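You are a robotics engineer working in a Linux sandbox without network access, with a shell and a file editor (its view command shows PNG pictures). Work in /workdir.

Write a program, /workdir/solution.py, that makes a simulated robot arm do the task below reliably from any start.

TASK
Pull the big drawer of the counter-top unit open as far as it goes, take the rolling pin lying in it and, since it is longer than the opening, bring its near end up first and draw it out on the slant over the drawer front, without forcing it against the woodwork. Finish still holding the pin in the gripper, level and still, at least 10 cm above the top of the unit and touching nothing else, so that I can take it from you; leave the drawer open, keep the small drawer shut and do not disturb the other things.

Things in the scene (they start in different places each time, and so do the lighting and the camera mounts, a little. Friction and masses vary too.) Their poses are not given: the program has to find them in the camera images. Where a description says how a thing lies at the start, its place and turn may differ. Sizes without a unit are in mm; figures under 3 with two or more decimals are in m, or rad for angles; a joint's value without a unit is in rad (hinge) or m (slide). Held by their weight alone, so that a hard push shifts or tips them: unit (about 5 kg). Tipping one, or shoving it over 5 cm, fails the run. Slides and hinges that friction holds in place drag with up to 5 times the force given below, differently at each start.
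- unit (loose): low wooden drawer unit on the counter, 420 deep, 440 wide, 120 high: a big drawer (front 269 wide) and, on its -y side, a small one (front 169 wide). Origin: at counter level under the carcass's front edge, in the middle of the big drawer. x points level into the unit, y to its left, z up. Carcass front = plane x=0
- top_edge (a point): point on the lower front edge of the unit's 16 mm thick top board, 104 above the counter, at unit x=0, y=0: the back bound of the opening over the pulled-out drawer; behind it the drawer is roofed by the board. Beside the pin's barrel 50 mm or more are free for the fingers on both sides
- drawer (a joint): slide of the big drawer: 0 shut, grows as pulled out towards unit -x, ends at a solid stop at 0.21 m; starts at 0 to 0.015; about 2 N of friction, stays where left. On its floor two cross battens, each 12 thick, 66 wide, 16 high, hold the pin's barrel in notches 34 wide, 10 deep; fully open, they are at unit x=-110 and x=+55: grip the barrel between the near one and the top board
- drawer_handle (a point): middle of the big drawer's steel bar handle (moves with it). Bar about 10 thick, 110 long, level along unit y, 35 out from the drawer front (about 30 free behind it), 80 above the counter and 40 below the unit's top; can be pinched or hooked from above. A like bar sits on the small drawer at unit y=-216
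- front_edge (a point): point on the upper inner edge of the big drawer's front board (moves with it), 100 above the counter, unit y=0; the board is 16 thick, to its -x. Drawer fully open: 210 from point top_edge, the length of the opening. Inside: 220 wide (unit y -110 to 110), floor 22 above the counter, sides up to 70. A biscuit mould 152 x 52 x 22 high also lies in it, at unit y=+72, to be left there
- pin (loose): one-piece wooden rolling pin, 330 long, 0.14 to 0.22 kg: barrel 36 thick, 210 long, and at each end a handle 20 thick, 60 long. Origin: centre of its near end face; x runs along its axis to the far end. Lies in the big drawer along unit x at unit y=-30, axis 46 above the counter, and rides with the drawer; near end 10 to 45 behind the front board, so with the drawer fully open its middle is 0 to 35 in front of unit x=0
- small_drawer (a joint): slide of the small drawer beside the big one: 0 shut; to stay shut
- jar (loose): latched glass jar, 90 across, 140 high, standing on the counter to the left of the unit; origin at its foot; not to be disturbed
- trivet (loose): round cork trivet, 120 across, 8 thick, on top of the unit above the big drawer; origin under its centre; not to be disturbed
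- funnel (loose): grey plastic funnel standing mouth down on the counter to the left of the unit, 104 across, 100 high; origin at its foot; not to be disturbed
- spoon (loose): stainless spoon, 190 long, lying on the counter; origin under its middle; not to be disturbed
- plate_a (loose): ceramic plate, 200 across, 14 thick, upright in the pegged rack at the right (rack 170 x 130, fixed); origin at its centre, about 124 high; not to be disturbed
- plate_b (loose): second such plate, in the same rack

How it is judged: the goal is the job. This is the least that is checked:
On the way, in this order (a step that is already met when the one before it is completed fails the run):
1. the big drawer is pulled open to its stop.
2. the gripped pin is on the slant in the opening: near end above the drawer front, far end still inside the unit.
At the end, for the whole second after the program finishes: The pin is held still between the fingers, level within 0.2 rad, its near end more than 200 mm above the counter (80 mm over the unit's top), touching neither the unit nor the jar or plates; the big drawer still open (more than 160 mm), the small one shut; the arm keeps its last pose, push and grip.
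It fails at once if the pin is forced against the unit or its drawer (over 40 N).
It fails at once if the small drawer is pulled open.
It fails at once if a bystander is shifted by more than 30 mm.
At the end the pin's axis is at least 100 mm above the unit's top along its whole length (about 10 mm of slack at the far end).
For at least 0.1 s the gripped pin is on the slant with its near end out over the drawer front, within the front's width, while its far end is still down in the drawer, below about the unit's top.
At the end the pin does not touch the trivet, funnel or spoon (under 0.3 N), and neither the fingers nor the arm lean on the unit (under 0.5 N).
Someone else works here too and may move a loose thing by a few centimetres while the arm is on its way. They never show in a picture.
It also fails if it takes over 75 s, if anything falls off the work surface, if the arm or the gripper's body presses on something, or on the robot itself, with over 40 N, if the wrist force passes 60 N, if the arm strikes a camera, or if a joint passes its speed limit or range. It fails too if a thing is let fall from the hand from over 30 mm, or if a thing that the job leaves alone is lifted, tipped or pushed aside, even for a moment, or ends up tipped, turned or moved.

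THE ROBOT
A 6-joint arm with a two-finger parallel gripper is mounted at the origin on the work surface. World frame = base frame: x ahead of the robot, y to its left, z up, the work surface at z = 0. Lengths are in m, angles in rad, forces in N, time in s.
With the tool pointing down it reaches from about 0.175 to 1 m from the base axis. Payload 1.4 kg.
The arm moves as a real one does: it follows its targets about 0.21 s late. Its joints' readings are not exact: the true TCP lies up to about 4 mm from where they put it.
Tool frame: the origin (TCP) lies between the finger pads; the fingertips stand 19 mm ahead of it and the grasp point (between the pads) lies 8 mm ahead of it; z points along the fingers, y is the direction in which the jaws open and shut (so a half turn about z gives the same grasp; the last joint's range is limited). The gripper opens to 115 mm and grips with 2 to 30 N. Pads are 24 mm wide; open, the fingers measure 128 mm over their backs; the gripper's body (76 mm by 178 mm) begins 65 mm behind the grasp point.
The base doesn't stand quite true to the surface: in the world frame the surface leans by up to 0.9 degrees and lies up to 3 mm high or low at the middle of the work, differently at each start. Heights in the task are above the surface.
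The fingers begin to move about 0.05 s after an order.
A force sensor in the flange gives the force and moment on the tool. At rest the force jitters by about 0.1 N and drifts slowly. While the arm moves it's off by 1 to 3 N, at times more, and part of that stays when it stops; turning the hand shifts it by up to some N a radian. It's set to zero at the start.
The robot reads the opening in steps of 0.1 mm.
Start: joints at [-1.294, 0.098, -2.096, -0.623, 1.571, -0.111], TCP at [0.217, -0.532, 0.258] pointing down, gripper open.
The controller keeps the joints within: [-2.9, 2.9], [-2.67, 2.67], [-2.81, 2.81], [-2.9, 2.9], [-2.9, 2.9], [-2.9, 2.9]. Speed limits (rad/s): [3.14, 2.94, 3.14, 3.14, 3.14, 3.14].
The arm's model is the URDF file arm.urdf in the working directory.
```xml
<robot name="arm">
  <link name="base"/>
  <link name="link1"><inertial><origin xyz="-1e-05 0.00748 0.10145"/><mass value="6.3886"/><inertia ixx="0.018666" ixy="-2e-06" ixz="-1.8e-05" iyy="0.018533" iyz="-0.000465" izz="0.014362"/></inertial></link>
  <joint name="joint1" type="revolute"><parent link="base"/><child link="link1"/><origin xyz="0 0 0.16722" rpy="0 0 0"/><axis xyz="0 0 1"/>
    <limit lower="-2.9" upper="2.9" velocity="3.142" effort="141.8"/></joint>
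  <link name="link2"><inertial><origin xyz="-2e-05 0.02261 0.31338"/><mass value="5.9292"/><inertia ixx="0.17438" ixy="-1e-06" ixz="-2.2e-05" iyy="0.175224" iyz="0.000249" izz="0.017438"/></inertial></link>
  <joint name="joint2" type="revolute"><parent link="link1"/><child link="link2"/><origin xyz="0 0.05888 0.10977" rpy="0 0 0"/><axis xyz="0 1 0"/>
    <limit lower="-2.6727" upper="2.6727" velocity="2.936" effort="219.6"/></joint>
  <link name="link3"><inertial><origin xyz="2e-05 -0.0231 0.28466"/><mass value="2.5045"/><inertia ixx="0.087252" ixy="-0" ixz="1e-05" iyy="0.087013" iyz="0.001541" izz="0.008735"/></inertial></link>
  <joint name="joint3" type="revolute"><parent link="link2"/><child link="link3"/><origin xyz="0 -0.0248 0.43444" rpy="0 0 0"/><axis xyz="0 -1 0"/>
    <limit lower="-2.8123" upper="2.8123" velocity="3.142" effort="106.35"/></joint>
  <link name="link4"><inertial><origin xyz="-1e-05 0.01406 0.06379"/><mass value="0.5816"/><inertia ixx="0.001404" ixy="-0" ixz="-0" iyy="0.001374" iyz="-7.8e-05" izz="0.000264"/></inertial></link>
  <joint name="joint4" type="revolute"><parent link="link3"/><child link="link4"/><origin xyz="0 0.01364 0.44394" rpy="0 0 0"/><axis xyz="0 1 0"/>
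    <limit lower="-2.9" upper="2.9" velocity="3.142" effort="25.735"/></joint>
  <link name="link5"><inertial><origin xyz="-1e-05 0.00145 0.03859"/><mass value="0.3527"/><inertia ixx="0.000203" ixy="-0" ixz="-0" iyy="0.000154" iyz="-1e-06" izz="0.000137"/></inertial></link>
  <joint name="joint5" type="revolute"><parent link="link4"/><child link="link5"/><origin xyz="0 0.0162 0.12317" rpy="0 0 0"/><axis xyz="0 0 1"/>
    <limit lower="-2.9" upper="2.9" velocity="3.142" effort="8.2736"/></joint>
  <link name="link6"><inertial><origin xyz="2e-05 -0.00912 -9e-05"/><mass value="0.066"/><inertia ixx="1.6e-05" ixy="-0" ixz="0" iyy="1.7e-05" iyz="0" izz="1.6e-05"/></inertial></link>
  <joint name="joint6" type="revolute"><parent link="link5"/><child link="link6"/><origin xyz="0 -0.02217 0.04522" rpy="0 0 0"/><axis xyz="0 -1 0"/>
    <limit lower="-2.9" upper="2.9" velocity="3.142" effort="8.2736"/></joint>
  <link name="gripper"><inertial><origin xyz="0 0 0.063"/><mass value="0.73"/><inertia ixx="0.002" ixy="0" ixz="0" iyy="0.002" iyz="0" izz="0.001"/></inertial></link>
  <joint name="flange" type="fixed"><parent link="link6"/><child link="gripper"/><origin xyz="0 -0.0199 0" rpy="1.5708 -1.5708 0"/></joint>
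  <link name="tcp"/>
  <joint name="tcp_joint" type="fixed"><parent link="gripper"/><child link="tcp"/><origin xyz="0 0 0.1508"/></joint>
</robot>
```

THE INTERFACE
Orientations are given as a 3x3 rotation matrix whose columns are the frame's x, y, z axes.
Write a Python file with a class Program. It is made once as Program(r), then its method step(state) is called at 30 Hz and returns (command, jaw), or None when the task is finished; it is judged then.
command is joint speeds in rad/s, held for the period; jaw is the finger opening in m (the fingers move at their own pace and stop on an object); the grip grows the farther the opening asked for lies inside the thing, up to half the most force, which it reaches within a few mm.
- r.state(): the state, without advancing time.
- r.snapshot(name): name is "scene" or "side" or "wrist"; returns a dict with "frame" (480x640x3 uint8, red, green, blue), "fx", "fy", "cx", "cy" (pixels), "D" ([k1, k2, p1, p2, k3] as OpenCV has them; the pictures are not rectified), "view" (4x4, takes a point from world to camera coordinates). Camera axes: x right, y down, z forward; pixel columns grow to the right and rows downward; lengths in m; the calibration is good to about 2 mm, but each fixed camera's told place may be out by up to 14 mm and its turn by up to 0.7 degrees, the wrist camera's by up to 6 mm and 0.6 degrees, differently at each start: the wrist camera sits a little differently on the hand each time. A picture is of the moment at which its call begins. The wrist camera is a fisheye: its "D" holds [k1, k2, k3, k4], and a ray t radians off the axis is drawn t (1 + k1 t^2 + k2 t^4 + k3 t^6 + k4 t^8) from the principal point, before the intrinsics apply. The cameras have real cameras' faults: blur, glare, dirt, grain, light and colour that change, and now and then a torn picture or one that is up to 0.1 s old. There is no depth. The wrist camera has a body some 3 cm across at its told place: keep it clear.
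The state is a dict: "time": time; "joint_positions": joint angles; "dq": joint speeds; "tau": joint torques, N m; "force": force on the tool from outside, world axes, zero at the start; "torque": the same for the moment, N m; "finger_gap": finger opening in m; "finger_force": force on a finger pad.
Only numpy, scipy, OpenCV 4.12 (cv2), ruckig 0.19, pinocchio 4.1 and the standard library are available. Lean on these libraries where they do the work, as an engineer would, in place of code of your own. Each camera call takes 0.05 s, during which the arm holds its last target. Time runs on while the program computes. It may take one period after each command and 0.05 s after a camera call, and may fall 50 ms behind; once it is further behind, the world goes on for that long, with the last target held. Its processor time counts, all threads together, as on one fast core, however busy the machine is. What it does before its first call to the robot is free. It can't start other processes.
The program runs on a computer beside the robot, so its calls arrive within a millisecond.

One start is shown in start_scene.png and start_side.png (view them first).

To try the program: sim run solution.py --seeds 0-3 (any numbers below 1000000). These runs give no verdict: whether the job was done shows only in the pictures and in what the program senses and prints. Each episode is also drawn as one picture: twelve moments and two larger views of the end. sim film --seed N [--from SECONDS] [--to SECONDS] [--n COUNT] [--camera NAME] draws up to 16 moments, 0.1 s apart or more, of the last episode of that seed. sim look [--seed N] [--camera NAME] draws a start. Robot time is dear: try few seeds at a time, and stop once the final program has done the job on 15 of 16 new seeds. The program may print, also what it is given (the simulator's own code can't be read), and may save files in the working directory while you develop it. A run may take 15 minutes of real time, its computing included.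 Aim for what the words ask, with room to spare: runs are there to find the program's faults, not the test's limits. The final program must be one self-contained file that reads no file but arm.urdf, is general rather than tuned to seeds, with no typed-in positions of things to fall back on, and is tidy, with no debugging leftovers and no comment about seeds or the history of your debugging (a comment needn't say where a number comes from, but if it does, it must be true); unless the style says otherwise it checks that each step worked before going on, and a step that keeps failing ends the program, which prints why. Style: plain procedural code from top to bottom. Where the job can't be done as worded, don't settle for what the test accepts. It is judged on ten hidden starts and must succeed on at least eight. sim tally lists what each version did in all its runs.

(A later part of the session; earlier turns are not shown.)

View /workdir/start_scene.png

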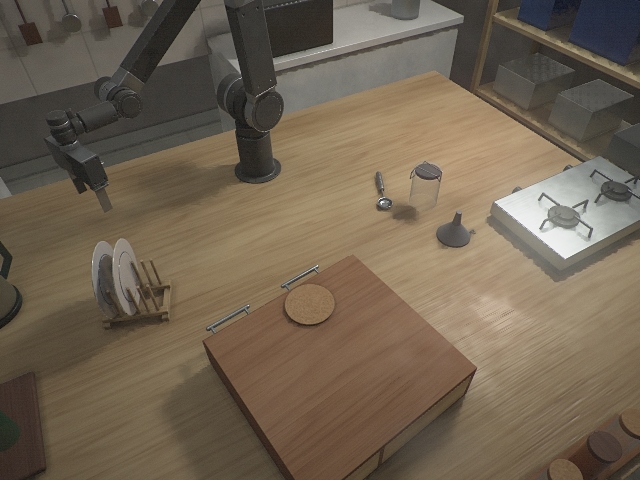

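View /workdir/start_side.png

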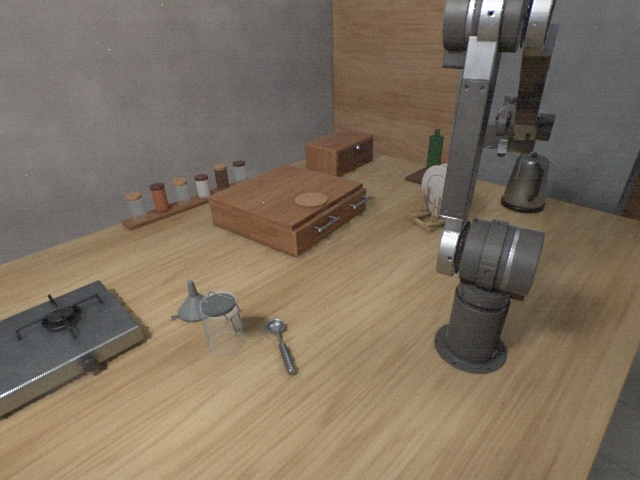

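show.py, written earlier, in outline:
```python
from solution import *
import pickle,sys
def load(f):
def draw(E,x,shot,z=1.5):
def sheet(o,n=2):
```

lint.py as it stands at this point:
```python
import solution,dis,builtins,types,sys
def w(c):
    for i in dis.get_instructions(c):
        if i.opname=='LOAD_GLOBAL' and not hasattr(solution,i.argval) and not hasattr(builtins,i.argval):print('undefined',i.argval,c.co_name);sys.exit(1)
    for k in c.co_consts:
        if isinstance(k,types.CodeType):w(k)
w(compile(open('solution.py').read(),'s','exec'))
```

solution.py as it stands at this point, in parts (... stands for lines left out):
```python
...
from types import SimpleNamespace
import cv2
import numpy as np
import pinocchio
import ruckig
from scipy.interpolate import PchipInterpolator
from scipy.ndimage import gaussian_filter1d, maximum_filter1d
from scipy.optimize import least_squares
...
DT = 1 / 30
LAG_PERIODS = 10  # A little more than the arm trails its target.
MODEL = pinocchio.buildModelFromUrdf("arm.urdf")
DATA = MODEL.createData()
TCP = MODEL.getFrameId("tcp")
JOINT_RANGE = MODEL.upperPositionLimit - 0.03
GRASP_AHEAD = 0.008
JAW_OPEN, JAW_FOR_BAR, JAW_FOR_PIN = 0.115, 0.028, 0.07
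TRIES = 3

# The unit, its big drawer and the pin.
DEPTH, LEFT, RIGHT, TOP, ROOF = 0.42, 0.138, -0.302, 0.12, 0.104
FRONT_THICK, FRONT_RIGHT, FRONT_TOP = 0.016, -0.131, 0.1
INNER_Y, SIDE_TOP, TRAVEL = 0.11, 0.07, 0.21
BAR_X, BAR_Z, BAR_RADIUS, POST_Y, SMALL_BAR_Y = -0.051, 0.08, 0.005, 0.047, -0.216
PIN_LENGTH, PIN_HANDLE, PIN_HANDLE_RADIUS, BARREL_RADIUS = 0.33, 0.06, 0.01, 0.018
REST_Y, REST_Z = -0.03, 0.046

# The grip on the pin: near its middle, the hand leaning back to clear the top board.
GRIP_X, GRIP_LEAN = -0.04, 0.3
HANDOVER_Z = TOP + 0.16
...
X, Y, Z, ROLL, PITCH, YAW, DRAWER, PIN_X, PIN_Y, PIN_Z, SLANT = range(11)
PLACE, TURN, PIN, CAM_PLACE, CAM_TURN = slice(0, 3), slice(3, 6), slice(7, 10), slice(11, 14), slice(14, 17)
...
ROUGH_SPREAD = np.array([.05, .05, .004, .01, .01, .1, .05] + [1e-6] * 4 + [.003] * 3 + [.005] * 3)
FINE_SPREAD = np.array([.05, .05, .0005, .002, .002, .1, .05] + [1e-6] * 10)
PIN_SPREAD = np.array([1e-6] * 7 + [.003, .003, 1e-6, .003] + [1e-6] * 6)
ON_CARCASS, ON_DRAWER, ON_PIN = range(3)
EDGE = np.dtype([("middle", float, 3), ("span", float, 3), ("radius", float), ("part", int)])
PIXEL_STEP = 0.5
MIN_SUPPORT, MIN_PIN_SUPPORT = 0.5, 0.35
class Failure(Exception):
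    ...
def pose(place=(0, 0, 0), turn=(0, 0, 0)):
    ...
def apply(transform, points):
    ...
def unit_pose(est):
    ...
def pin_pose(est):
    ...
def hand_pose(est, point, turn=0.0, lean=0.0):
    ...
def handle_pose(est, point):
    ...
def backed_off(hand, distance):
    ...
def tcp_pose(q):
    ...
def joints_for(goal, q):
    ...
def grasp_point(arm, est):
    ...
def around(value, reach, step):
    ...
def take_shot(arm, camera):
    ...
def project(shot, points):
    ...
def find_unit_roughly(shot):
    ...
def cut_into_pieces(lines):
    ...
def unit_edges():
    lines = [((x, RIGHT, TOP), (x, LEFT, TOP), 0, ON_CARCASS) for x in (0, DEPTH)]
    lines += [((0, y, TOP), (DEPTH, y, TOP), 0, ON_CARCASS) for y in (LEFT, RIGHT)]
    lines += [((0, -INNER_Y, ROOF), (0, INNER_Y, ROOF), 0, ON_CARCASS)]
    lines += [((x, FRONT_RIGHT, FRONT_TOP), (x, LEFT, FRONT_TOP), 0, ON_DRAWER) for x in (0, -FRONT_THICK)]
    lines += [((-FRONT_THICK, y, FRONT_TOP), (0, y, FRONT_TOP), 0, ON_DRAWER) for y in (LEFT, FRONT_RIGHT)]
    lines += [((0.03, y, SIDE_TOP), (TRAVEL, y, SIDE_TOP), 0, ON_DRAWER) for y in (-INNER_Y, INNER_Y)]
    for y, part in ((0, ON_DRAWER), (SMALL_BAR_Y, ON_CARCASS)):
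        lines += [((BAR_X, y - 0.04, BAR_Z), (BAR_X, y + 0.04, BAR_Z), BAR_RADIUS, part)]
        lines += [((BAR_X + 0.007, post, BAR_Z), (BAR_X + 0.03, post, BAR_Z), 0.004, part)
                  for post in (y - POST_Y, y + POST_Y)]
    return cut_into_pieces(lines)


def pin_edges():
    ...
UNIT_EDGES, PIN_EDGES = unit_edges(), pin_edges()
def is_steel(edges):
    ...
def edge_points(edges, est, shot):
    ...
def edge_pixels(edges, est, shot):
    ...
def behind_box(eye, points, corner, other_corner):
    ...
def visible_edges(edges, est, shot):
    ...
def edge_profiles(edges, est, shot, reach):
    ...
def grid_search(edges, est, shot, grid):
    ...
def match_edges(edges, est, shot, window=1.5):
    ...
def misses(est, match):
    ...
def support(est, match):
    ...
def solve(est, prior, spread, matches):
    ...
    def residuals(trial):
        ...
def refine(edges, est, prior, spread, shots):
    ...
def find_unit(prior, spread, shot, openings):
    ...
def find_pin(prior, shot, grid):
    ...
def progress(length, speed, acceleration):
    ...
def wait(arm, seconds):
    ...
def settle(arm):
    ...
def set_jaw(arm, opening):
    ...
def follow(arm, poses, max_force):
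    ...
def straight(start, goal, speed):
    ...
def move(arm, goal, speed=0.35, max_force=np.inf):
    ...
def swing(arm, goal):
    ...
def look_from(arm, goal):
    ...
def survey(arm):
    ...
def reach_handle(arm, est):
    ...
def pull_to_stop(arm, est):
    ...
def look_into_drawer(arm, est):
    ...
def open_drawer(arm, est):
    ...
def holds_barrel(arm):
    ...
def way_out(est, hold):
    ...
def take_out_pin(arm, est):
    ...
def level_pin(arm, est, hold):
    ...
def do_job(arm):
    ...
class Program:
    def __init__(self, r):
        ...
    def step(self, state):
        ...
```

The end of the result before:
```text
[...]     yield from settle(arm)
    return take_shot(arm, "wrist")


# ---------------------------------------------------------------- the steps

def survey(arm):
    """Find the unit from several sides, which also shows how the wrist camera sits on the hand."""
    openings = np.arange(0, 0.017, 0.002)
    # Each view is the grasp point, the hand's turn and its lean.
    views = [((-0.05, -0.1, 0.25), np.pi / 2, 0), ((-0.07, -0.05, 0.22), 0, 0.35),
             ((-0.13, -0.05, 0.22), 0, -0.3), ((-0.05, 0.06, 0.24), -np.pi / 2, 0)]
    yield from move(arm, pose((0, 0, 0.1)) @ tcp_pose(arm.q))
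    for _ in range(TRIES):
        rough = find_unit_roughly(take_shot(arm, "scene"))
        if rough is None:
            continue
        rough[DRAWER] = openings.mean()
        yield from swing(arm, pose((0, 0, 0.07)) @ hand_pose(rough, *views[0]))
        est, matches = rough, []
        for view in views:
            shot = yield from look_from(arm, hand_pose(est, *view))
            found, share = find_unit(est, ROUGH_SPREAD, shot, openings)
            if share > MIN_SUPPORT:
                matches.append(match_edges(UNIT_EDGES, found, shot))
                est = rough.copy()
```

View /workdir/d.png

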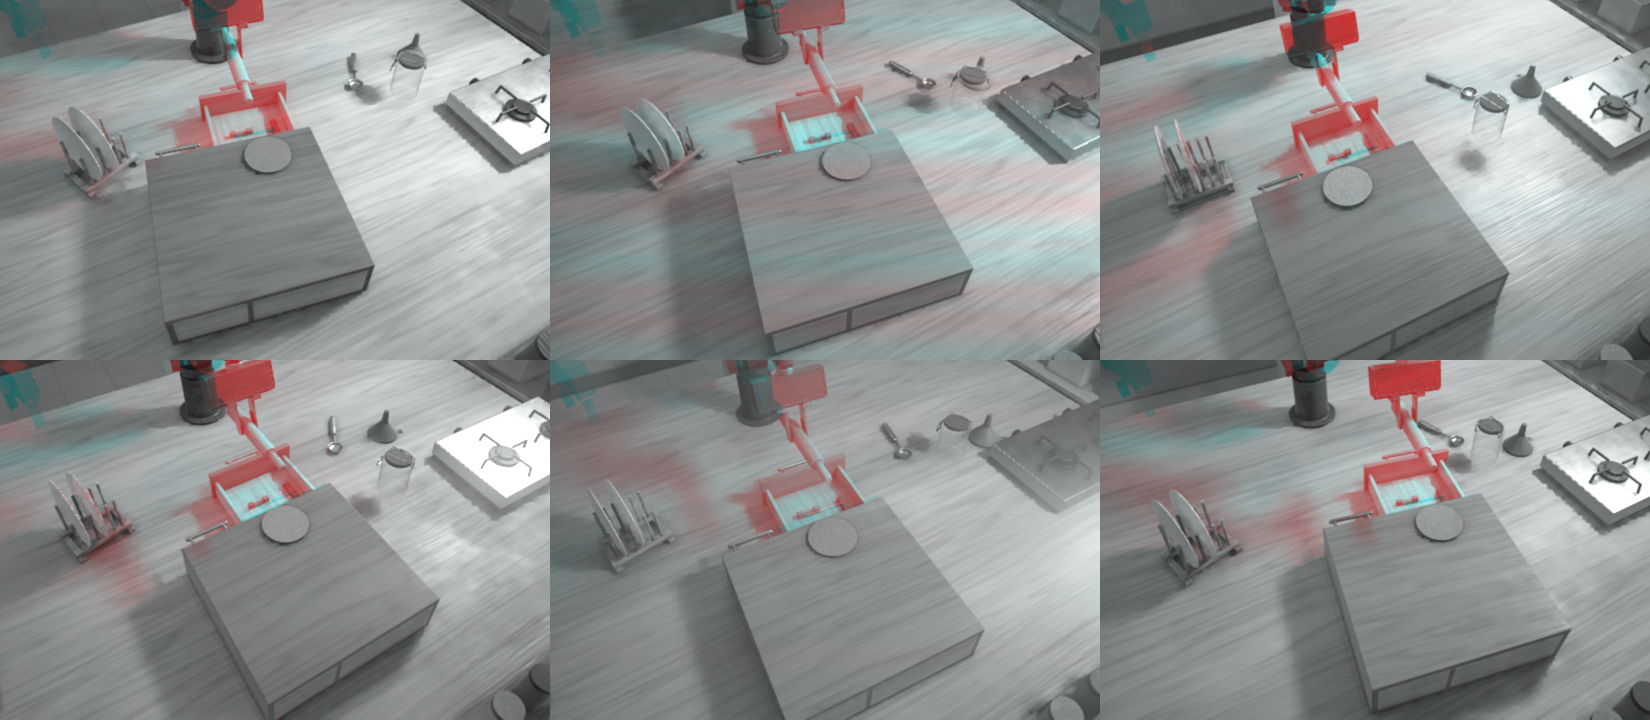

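```bash
cd /workdir; cat > t6.py <<'E'
from show import *
import glob
R={};SS=[]
for f in sorted(glob.glob('old/r_*')+glob.glob('data/r_*')):
    if '651_114' in f or '601_-145' in f:continue
    L=load(f);ss=[]
    for n,i,x,p in [a for a in L['fits'] if a[0]=='find_unit'][:5]:
        s=L['shots'][i];x,sh=refine(UNIT_EDGES,x,p,FINE_SPREAD if i==5 else ROUGH_SPREAD,[s]);ss.append(sh)
        m=match_edges(UNIT_EDGES,x,s,2.5);e=misses(x,m);E=m.edges.copy();E['middle'][:,1]+=.001
        k=((edge_pixels(E,x,s)-edge_pixels(m.edges,x,s))*m.normals).sum(1);P=edge_points(m.edges,x,s)[0]
        for ed,ee,kk,pp in zip(m.edges,e,k,P):
            if ed['span'][0]:R.setdefault((round(ed['middle'][1]*1000),round(ed['middle'][2]*1000),int(np.sign(pp[1]-ed['middle'][1]))),[]).append(-ee/kk)
    SS.append(ss)
for k in sorted(R):print(k,len(R[k]),np.percentile(R[k],[20,50,80]))
print(np.min(SS,0)*100,np.mean(SS,0)*100)
E
python3 t6.py
```

```text
(-302, 120, 0) 305 [-0.5 -0.   0.3]
(-263, 80, -1) 48 [0.3 0.9 2.4]
(-263, 80, 1) 55 [-3.8 -1.8 -0.3]
(-169, 80, -1) 90 [0.  1.2 2.7]
(-169, 80, 1) 90 [-3.  -1.4 -0.6]
(-131, 100, 0) 90 [-0.7 -0.3  0.5]
(-47, 80, -1) 90 [0.  0.5 1.8]
(-47, 80, 1) 90 [-1.4 -0.2  0.4]
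(47, 80, -1) 90 [0.2 1.6 2.3]
(47, 80, 1) 90 [-1.8 -0.9 -0.2]
(138, 100, 0) 77 [-0.2  0.4  0.8]
(138, 120, 0) 898 [-0.4 -0.   0.3]
[69.6 73.3 57.1 76.2 57.1] [85.8 82.8 72.6 82.1 77.4]
```

```bash
cd /workdir; python3 - <<'E'
s=open('solution.py').read()
s=s.replace("BAR_X, BAR_Z, BAR_RADIUS, POST_Y, SMALL_BAR_Y = -0.051, 0.08, 0.005, 0.047, -0.216","BAR_X, BAR_Z, BAR_RADIUS, SMALL_BAR_Y = -0.051, 0.08, 0.005, -0.216\nPOST_Y, POST_RADIUS = 0.047, 0.003").replace("BAR_Z), 0.004, part)","BAR_Z), POST_RADIUS, part)")
s=s.replace("# The unit, its big drawer and the pin.","# The shapes of the unit, its big drawer and the pin, and the line on which the notches hold the pin.")
open('solution.py','w').write(s)
E
python3 t6.py | tail -1; python3 lint.py && sim run solution.py --seeds 100-107
```

```text
[72.5 73.3 71.4 74.6 69.8] [87.8 82.4 85.9 84.8 79.8]
seed 100: ran (40.84 s, 1.43 s of it while the program computed)
  peaks (forces smoothed over 0.04 s; joint_speed as a share of its limit): {'wrist_N': 10.15, 'joint_speed': 0.6}
  printed:
    Done: the pin is held level above the open drawer.
seed 101: ran (41.27 s, 1.48 s of it while the program computed)
  peaks (forces smoothed over 0.04 s; joint_speed as a share of its limit): {'wrist_N': 12.19, 'joint_speed': 0.61}
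  printed:
    Done: the pin is held level above the open drawer.
seed 102: ran (41.53 s, 1.48 s of it while the program computed)
  peaks (forces smoothed over 0.04 s; joint_speed as a share of its limit): {'wrist_N': 11.9, 'joint_speed': 0.6}
  printed:
    Done: the pin is held level above the open drawer.
seed 103: ran (41.47 s, 1.38 s of it while the program computed)
  peaks (forces smoothed over 0.04 s; joint_speed as a share of its limit): {'wrist_N': 10.97, 'joint_speed': 0.59}
  printed:
    Done: the pin is held level above the open drawer.
seed 104: ran (41.03 s, 1.38 s of it while the program computed)
  peaks (forces smoothed over 0.04 s; joint_speed as a share of its limit): {'wrist_N': 11.45, 'joint_speed': 0.6}
  printed:
    Done: the pin is held level above the open drawer.
seed 105: ran (41.27 s, 1.32 s of it while the program computed)
  peaks (forces smoothed over 0.04 s; joint_speed as a share of its limit): {'wrist_N': 13.58, 'joint_speed': 0.61}
  printed:
    Done: the pin is held level above the open drawer.
seed 106: ran (41.43 s, 1.44 s of it while the program computed)
  peaks (forces smoothed over 0.04 s; joint_speed as a share of its limit): {'wrist_N': 11.01, 'joint_speed': 0.6}
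  printed:
    Done: the pin is held level above the open drawer.
seed 107: ran (41.18 s, 1.3 s of it while the program computed)
  peaks (forces smoothed over 0.04 s; joint_speed as a share of its limit): {'wrist_N': 11.59, 'joint_speed': 0.61}
  printed:
    Done: the pin is held level above the open drawer.
seed 100 drawn, picture: /workdir/pics/film_36_100.png
seed 101 drawn, picture: /workdir/pics/film_36_101.png
seed 102 drawn, picture: /workdir/pics/film_36_102.png
seed 103 drawn, picture: /workdir/pics/film_36_103.png
seed 104 drawn, picture: /workdir/pics/film_36_104.png
seed 105 drawn, picture: /workdir/pics/film_36_105.png
seed 106 drawn, picture: /workdir/pics/film_36_106.png
seed 107 drawn, picture: /workdir/pics/film_36_107.png
8 run
```

```bash
cd /workdir; sim run solution.py --seeds 108-115 | grep -v drawn; python3 - <<'E'
import cv2,glob,numpy as np
o=[];d=[]
for s in range(100,116):
    I=cv2.imread(glob.glob(f'pics/film_*_{s}.png')[0]);o.append(I[730:1050,680:1120])
    a,b=[cv2.resize(cv2.cvtColor(t,cv2.COLOR_BGR2GRAY),None,fx=1.6,fy=1.6).astype(float) for t in(I[:225,:300],I[450:675,900:1200])]
    a*=130/np.median(a);b*=130/np.median(b);d.append(np.uint8(np.clip(np.dstack([b,b,a]),0,255)))
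for n,l in(('m',o),('d',d)):cv2.imwrite(n+'.png',np.vstack([np.hstack(l[i:i+4]) for i in range(0,16,4)]))
E
sim tally
```

View /workdir/m.png

View /workdir/d.png

```text
seed 108: ran (41.08 s, 1.32 s of it while the program computed)
  peaks (forces smoothed over 0.04 s; joint_speed as a share of its limit): {'wrist_N': 10.36, 'joint_speed': 0.61}
  printed:
    Done: the pin is held level above the open drawer.
seed 109: ran (41.16 s, 1.31 s of it while the program computed)
  peaks (forces smoothed over 0.04 s; joint_speed as a share of its limit): {'wrist_N': 14.56, 'joint_speed': 0.61}
  printed:
    Done: the pin is held level above the open drawer.
seed 110: ran (41.16 s, 1.34 s of it while the program computed)
  peaks (forces smoothed over 0.04 s; joint_speed as a share of its limit): {'wrist_N': 11.67, 'joint_speed': 0.6}
  printed:
    Done: the pin is held level above the open drawer.
seed 111: ran (41.34 s, 1.49 s of it while the program computed)
  peaks (forces smoothed over 0.04 s; joint_speed as a share of its limit): {'wrist_N': 14.76, 'joint_speed': 0.61}
  printed:
    Done: the pin is held level above the open drawer.
seed 112: ran (41.27 s, 1.38 s of it while the program computed)
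  peaks (forces smoothed over 0.04 s; joint_speed as a share of its limit): {'wrist_N': 13.36, 'joint_speed': 0.6}
  printed:
    Done: the pin is held level above the open drawer.
seed 113: ran (41.44 s, 1.36 s of it while the program computed)
  peaks (forces smoothed over 0.04 s; joint_speed as a share of its limit): {'wrist_N': 12.53, 'joint_speed': 0.6}
  printed:
    Done: the pin is held level above the open drawer.
seed 114: ran (41.32 s, 1.27 s of it while the program computed)
  peaks (forces smoothed over 0.04 s; joint_speed as a share of its limit): {'wrist_N': 13.93, 'joint_speed': 0.59}
  printed:
    Done: the pin is held level above the open drawer.
seed 115: ran (41.8 s, 1.32 s of it while the program computed)
  peaks (forces smoothed over 0.04 s; joint_speed as a share of its limit): {'wrist_N': 12.63, 'joint_speed': 0.6}
  printed:
    Done: the pin is held level above the open drawer.
8 run
version 1, probe.py: 1 runs, on seeds 1; peak wrist force 0 N, highest fall 0 mm, largest shift of a thing to be left alone 0 mm
version 2, c1.py: 3 runs, on seeds 4-6; peak wrist force 1 N, highest fall 0 mm, largest shift of a thing to be left alone 0 mm
version 3, dbg.py: 1 runs, on seeds 4; peak wrist force 14 N, highest fall 0 mm, largest shift of a thing to be left alone 202 mm
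version 4, dbg.py: 4 runs, on seeds 5-8; peak wrist force 1 N, highest fall 0 mm, largest shift of a thing to be left alone 0 mm
version 5, dbg.py: 6 runs, on seeds 5-10; peak wrist force 13 N, highest fall 0 mm, largest shift of a thing to be left alone 210 mm
version 6, fault.py: 1 runs, on seeds 10; peak wrist force 22 N, highest fall 0 mm, largest shift of a thing to be left alone 204 mm
version 7, dbg.py: 6 runs, on seeds 10-15; peak wrist force 13 N, highest fall 0 mm, largest shift of a thing to be left alone 209 mm
version 8, dbg.py: 1 runs, on seeds 11; peak wrist force 14 N, highest fall 0 mm, largest shift of a thing to be left alone 208 mm
version 9, dbg.py: 5 runs, on seeds 16-20; peak wrist force 14 N, highest fall 0 mm, largest shift of a thing to be left alone 207 mm
version 10, solution.py as it stands: 16 runs, on seeds 100-115; peak wrist force 15 N, highest fall 0 mm, largest shift of a thing to be left alone 210 mm
```

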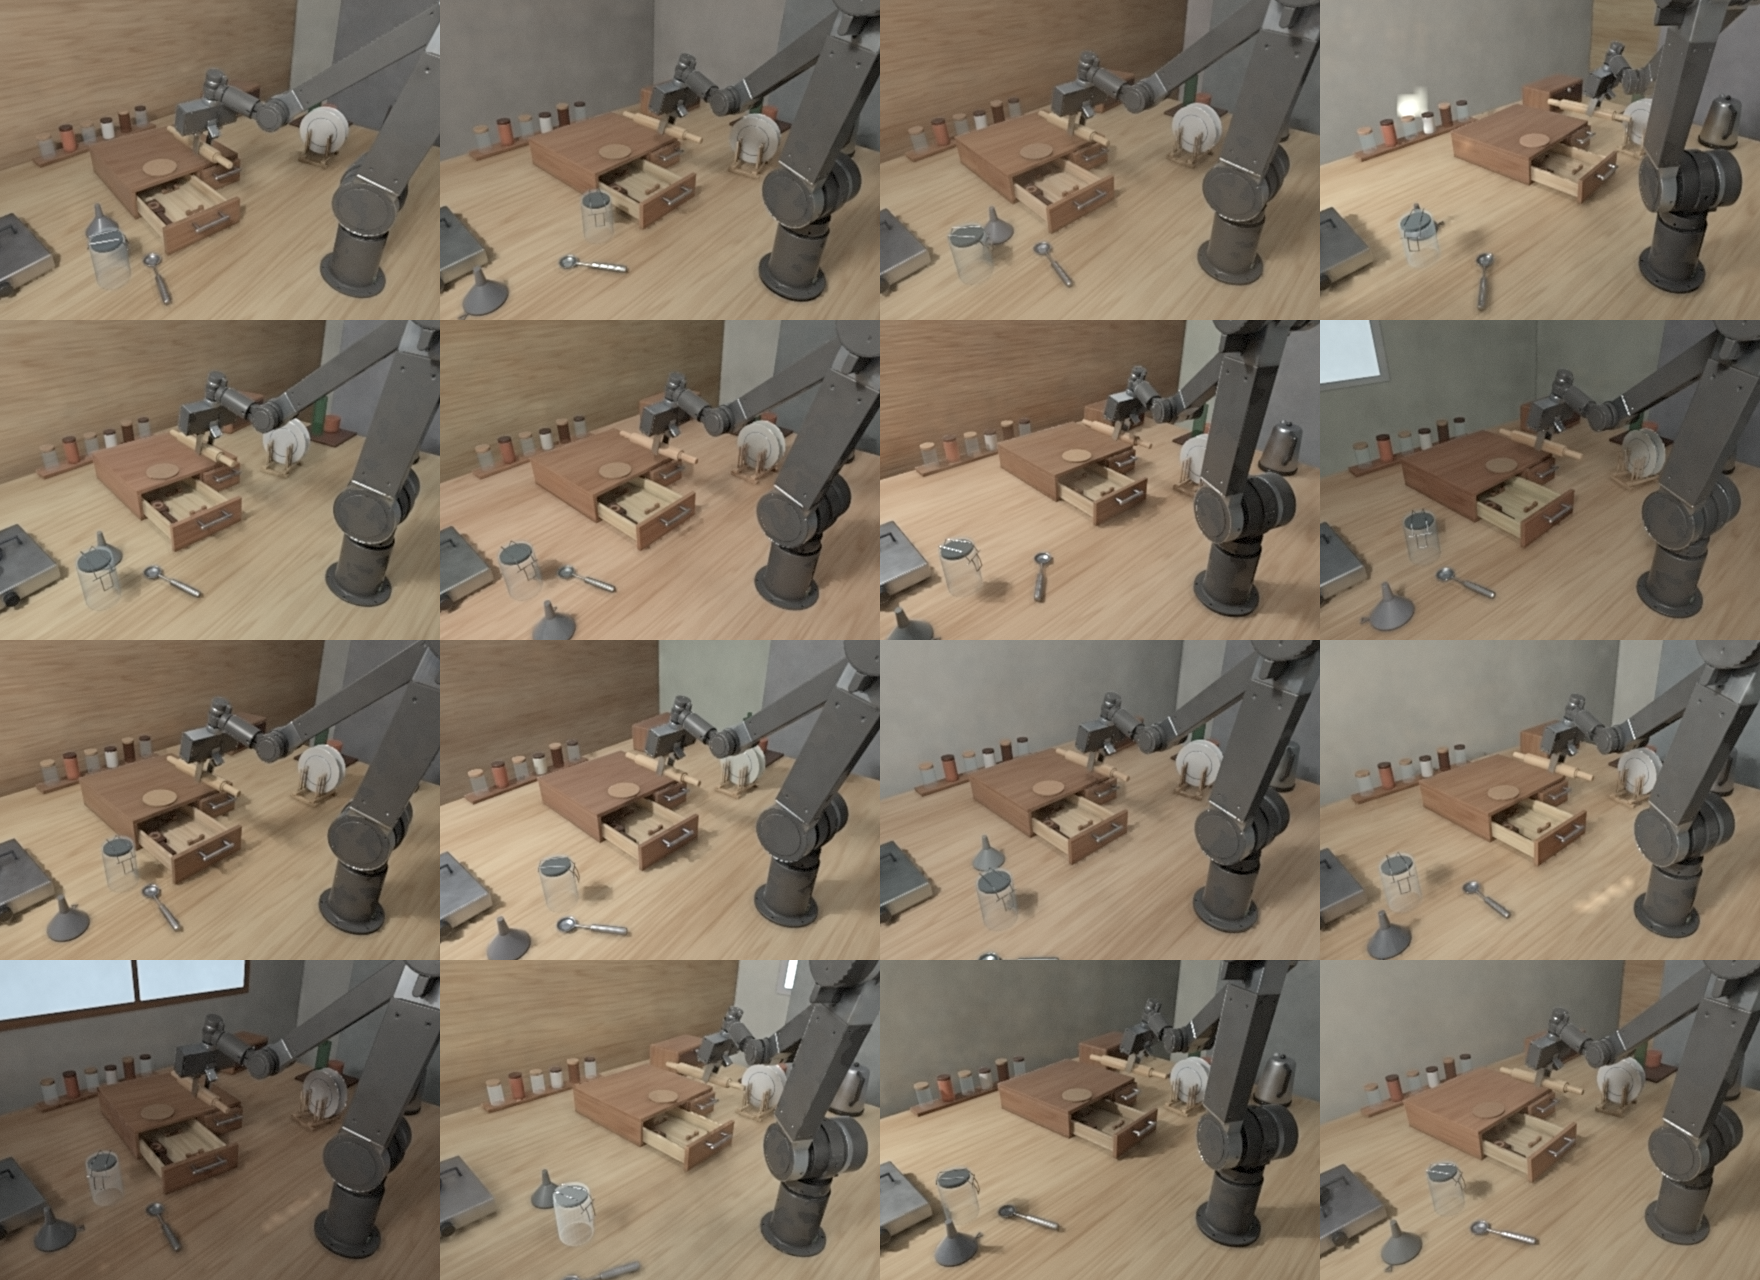

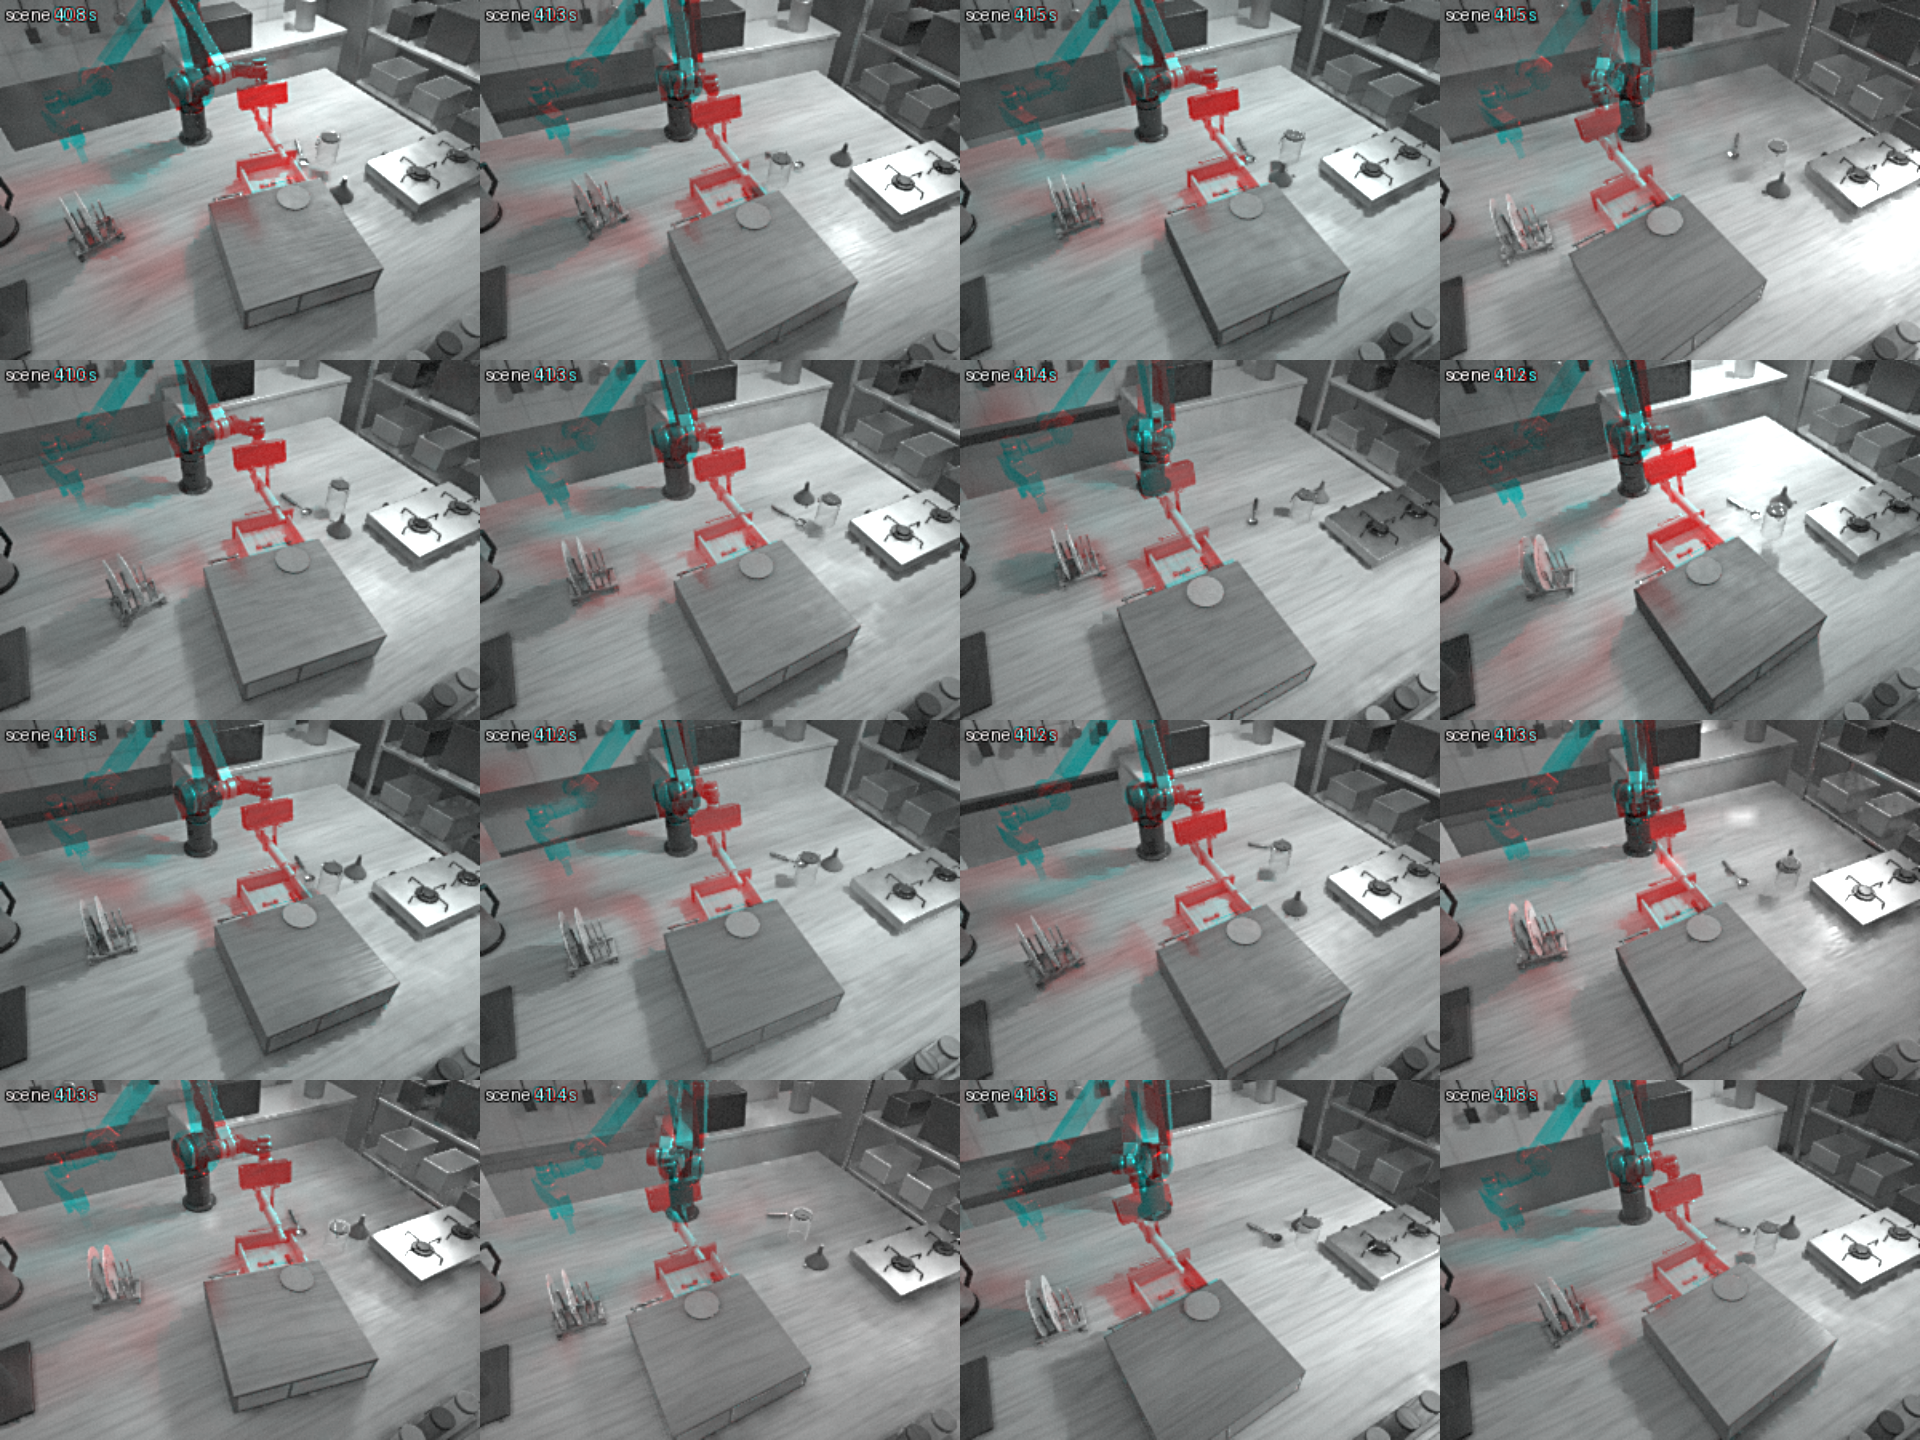

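```bash
cd /workdir; mkdir -p dev; for f in *.py; do [ $f != solution.py ] && mv $f dev/; done; mv data old m.png d.png f.png dev/; rm -rf __pycache__; ls; grep -n -i "seed\|debug\|pickle\|open(" solution.py; sim tally | tail -1
```

```text
arm.urdf
dev
pics
solution.py
start_scene.png
start_side.png
version 10, solution.py as it stands: 16 runs, on seeds 100-115; peak wrist force 15 N, highest fall 0 mm, largest shift of a thing to be left alone 210 mm
```

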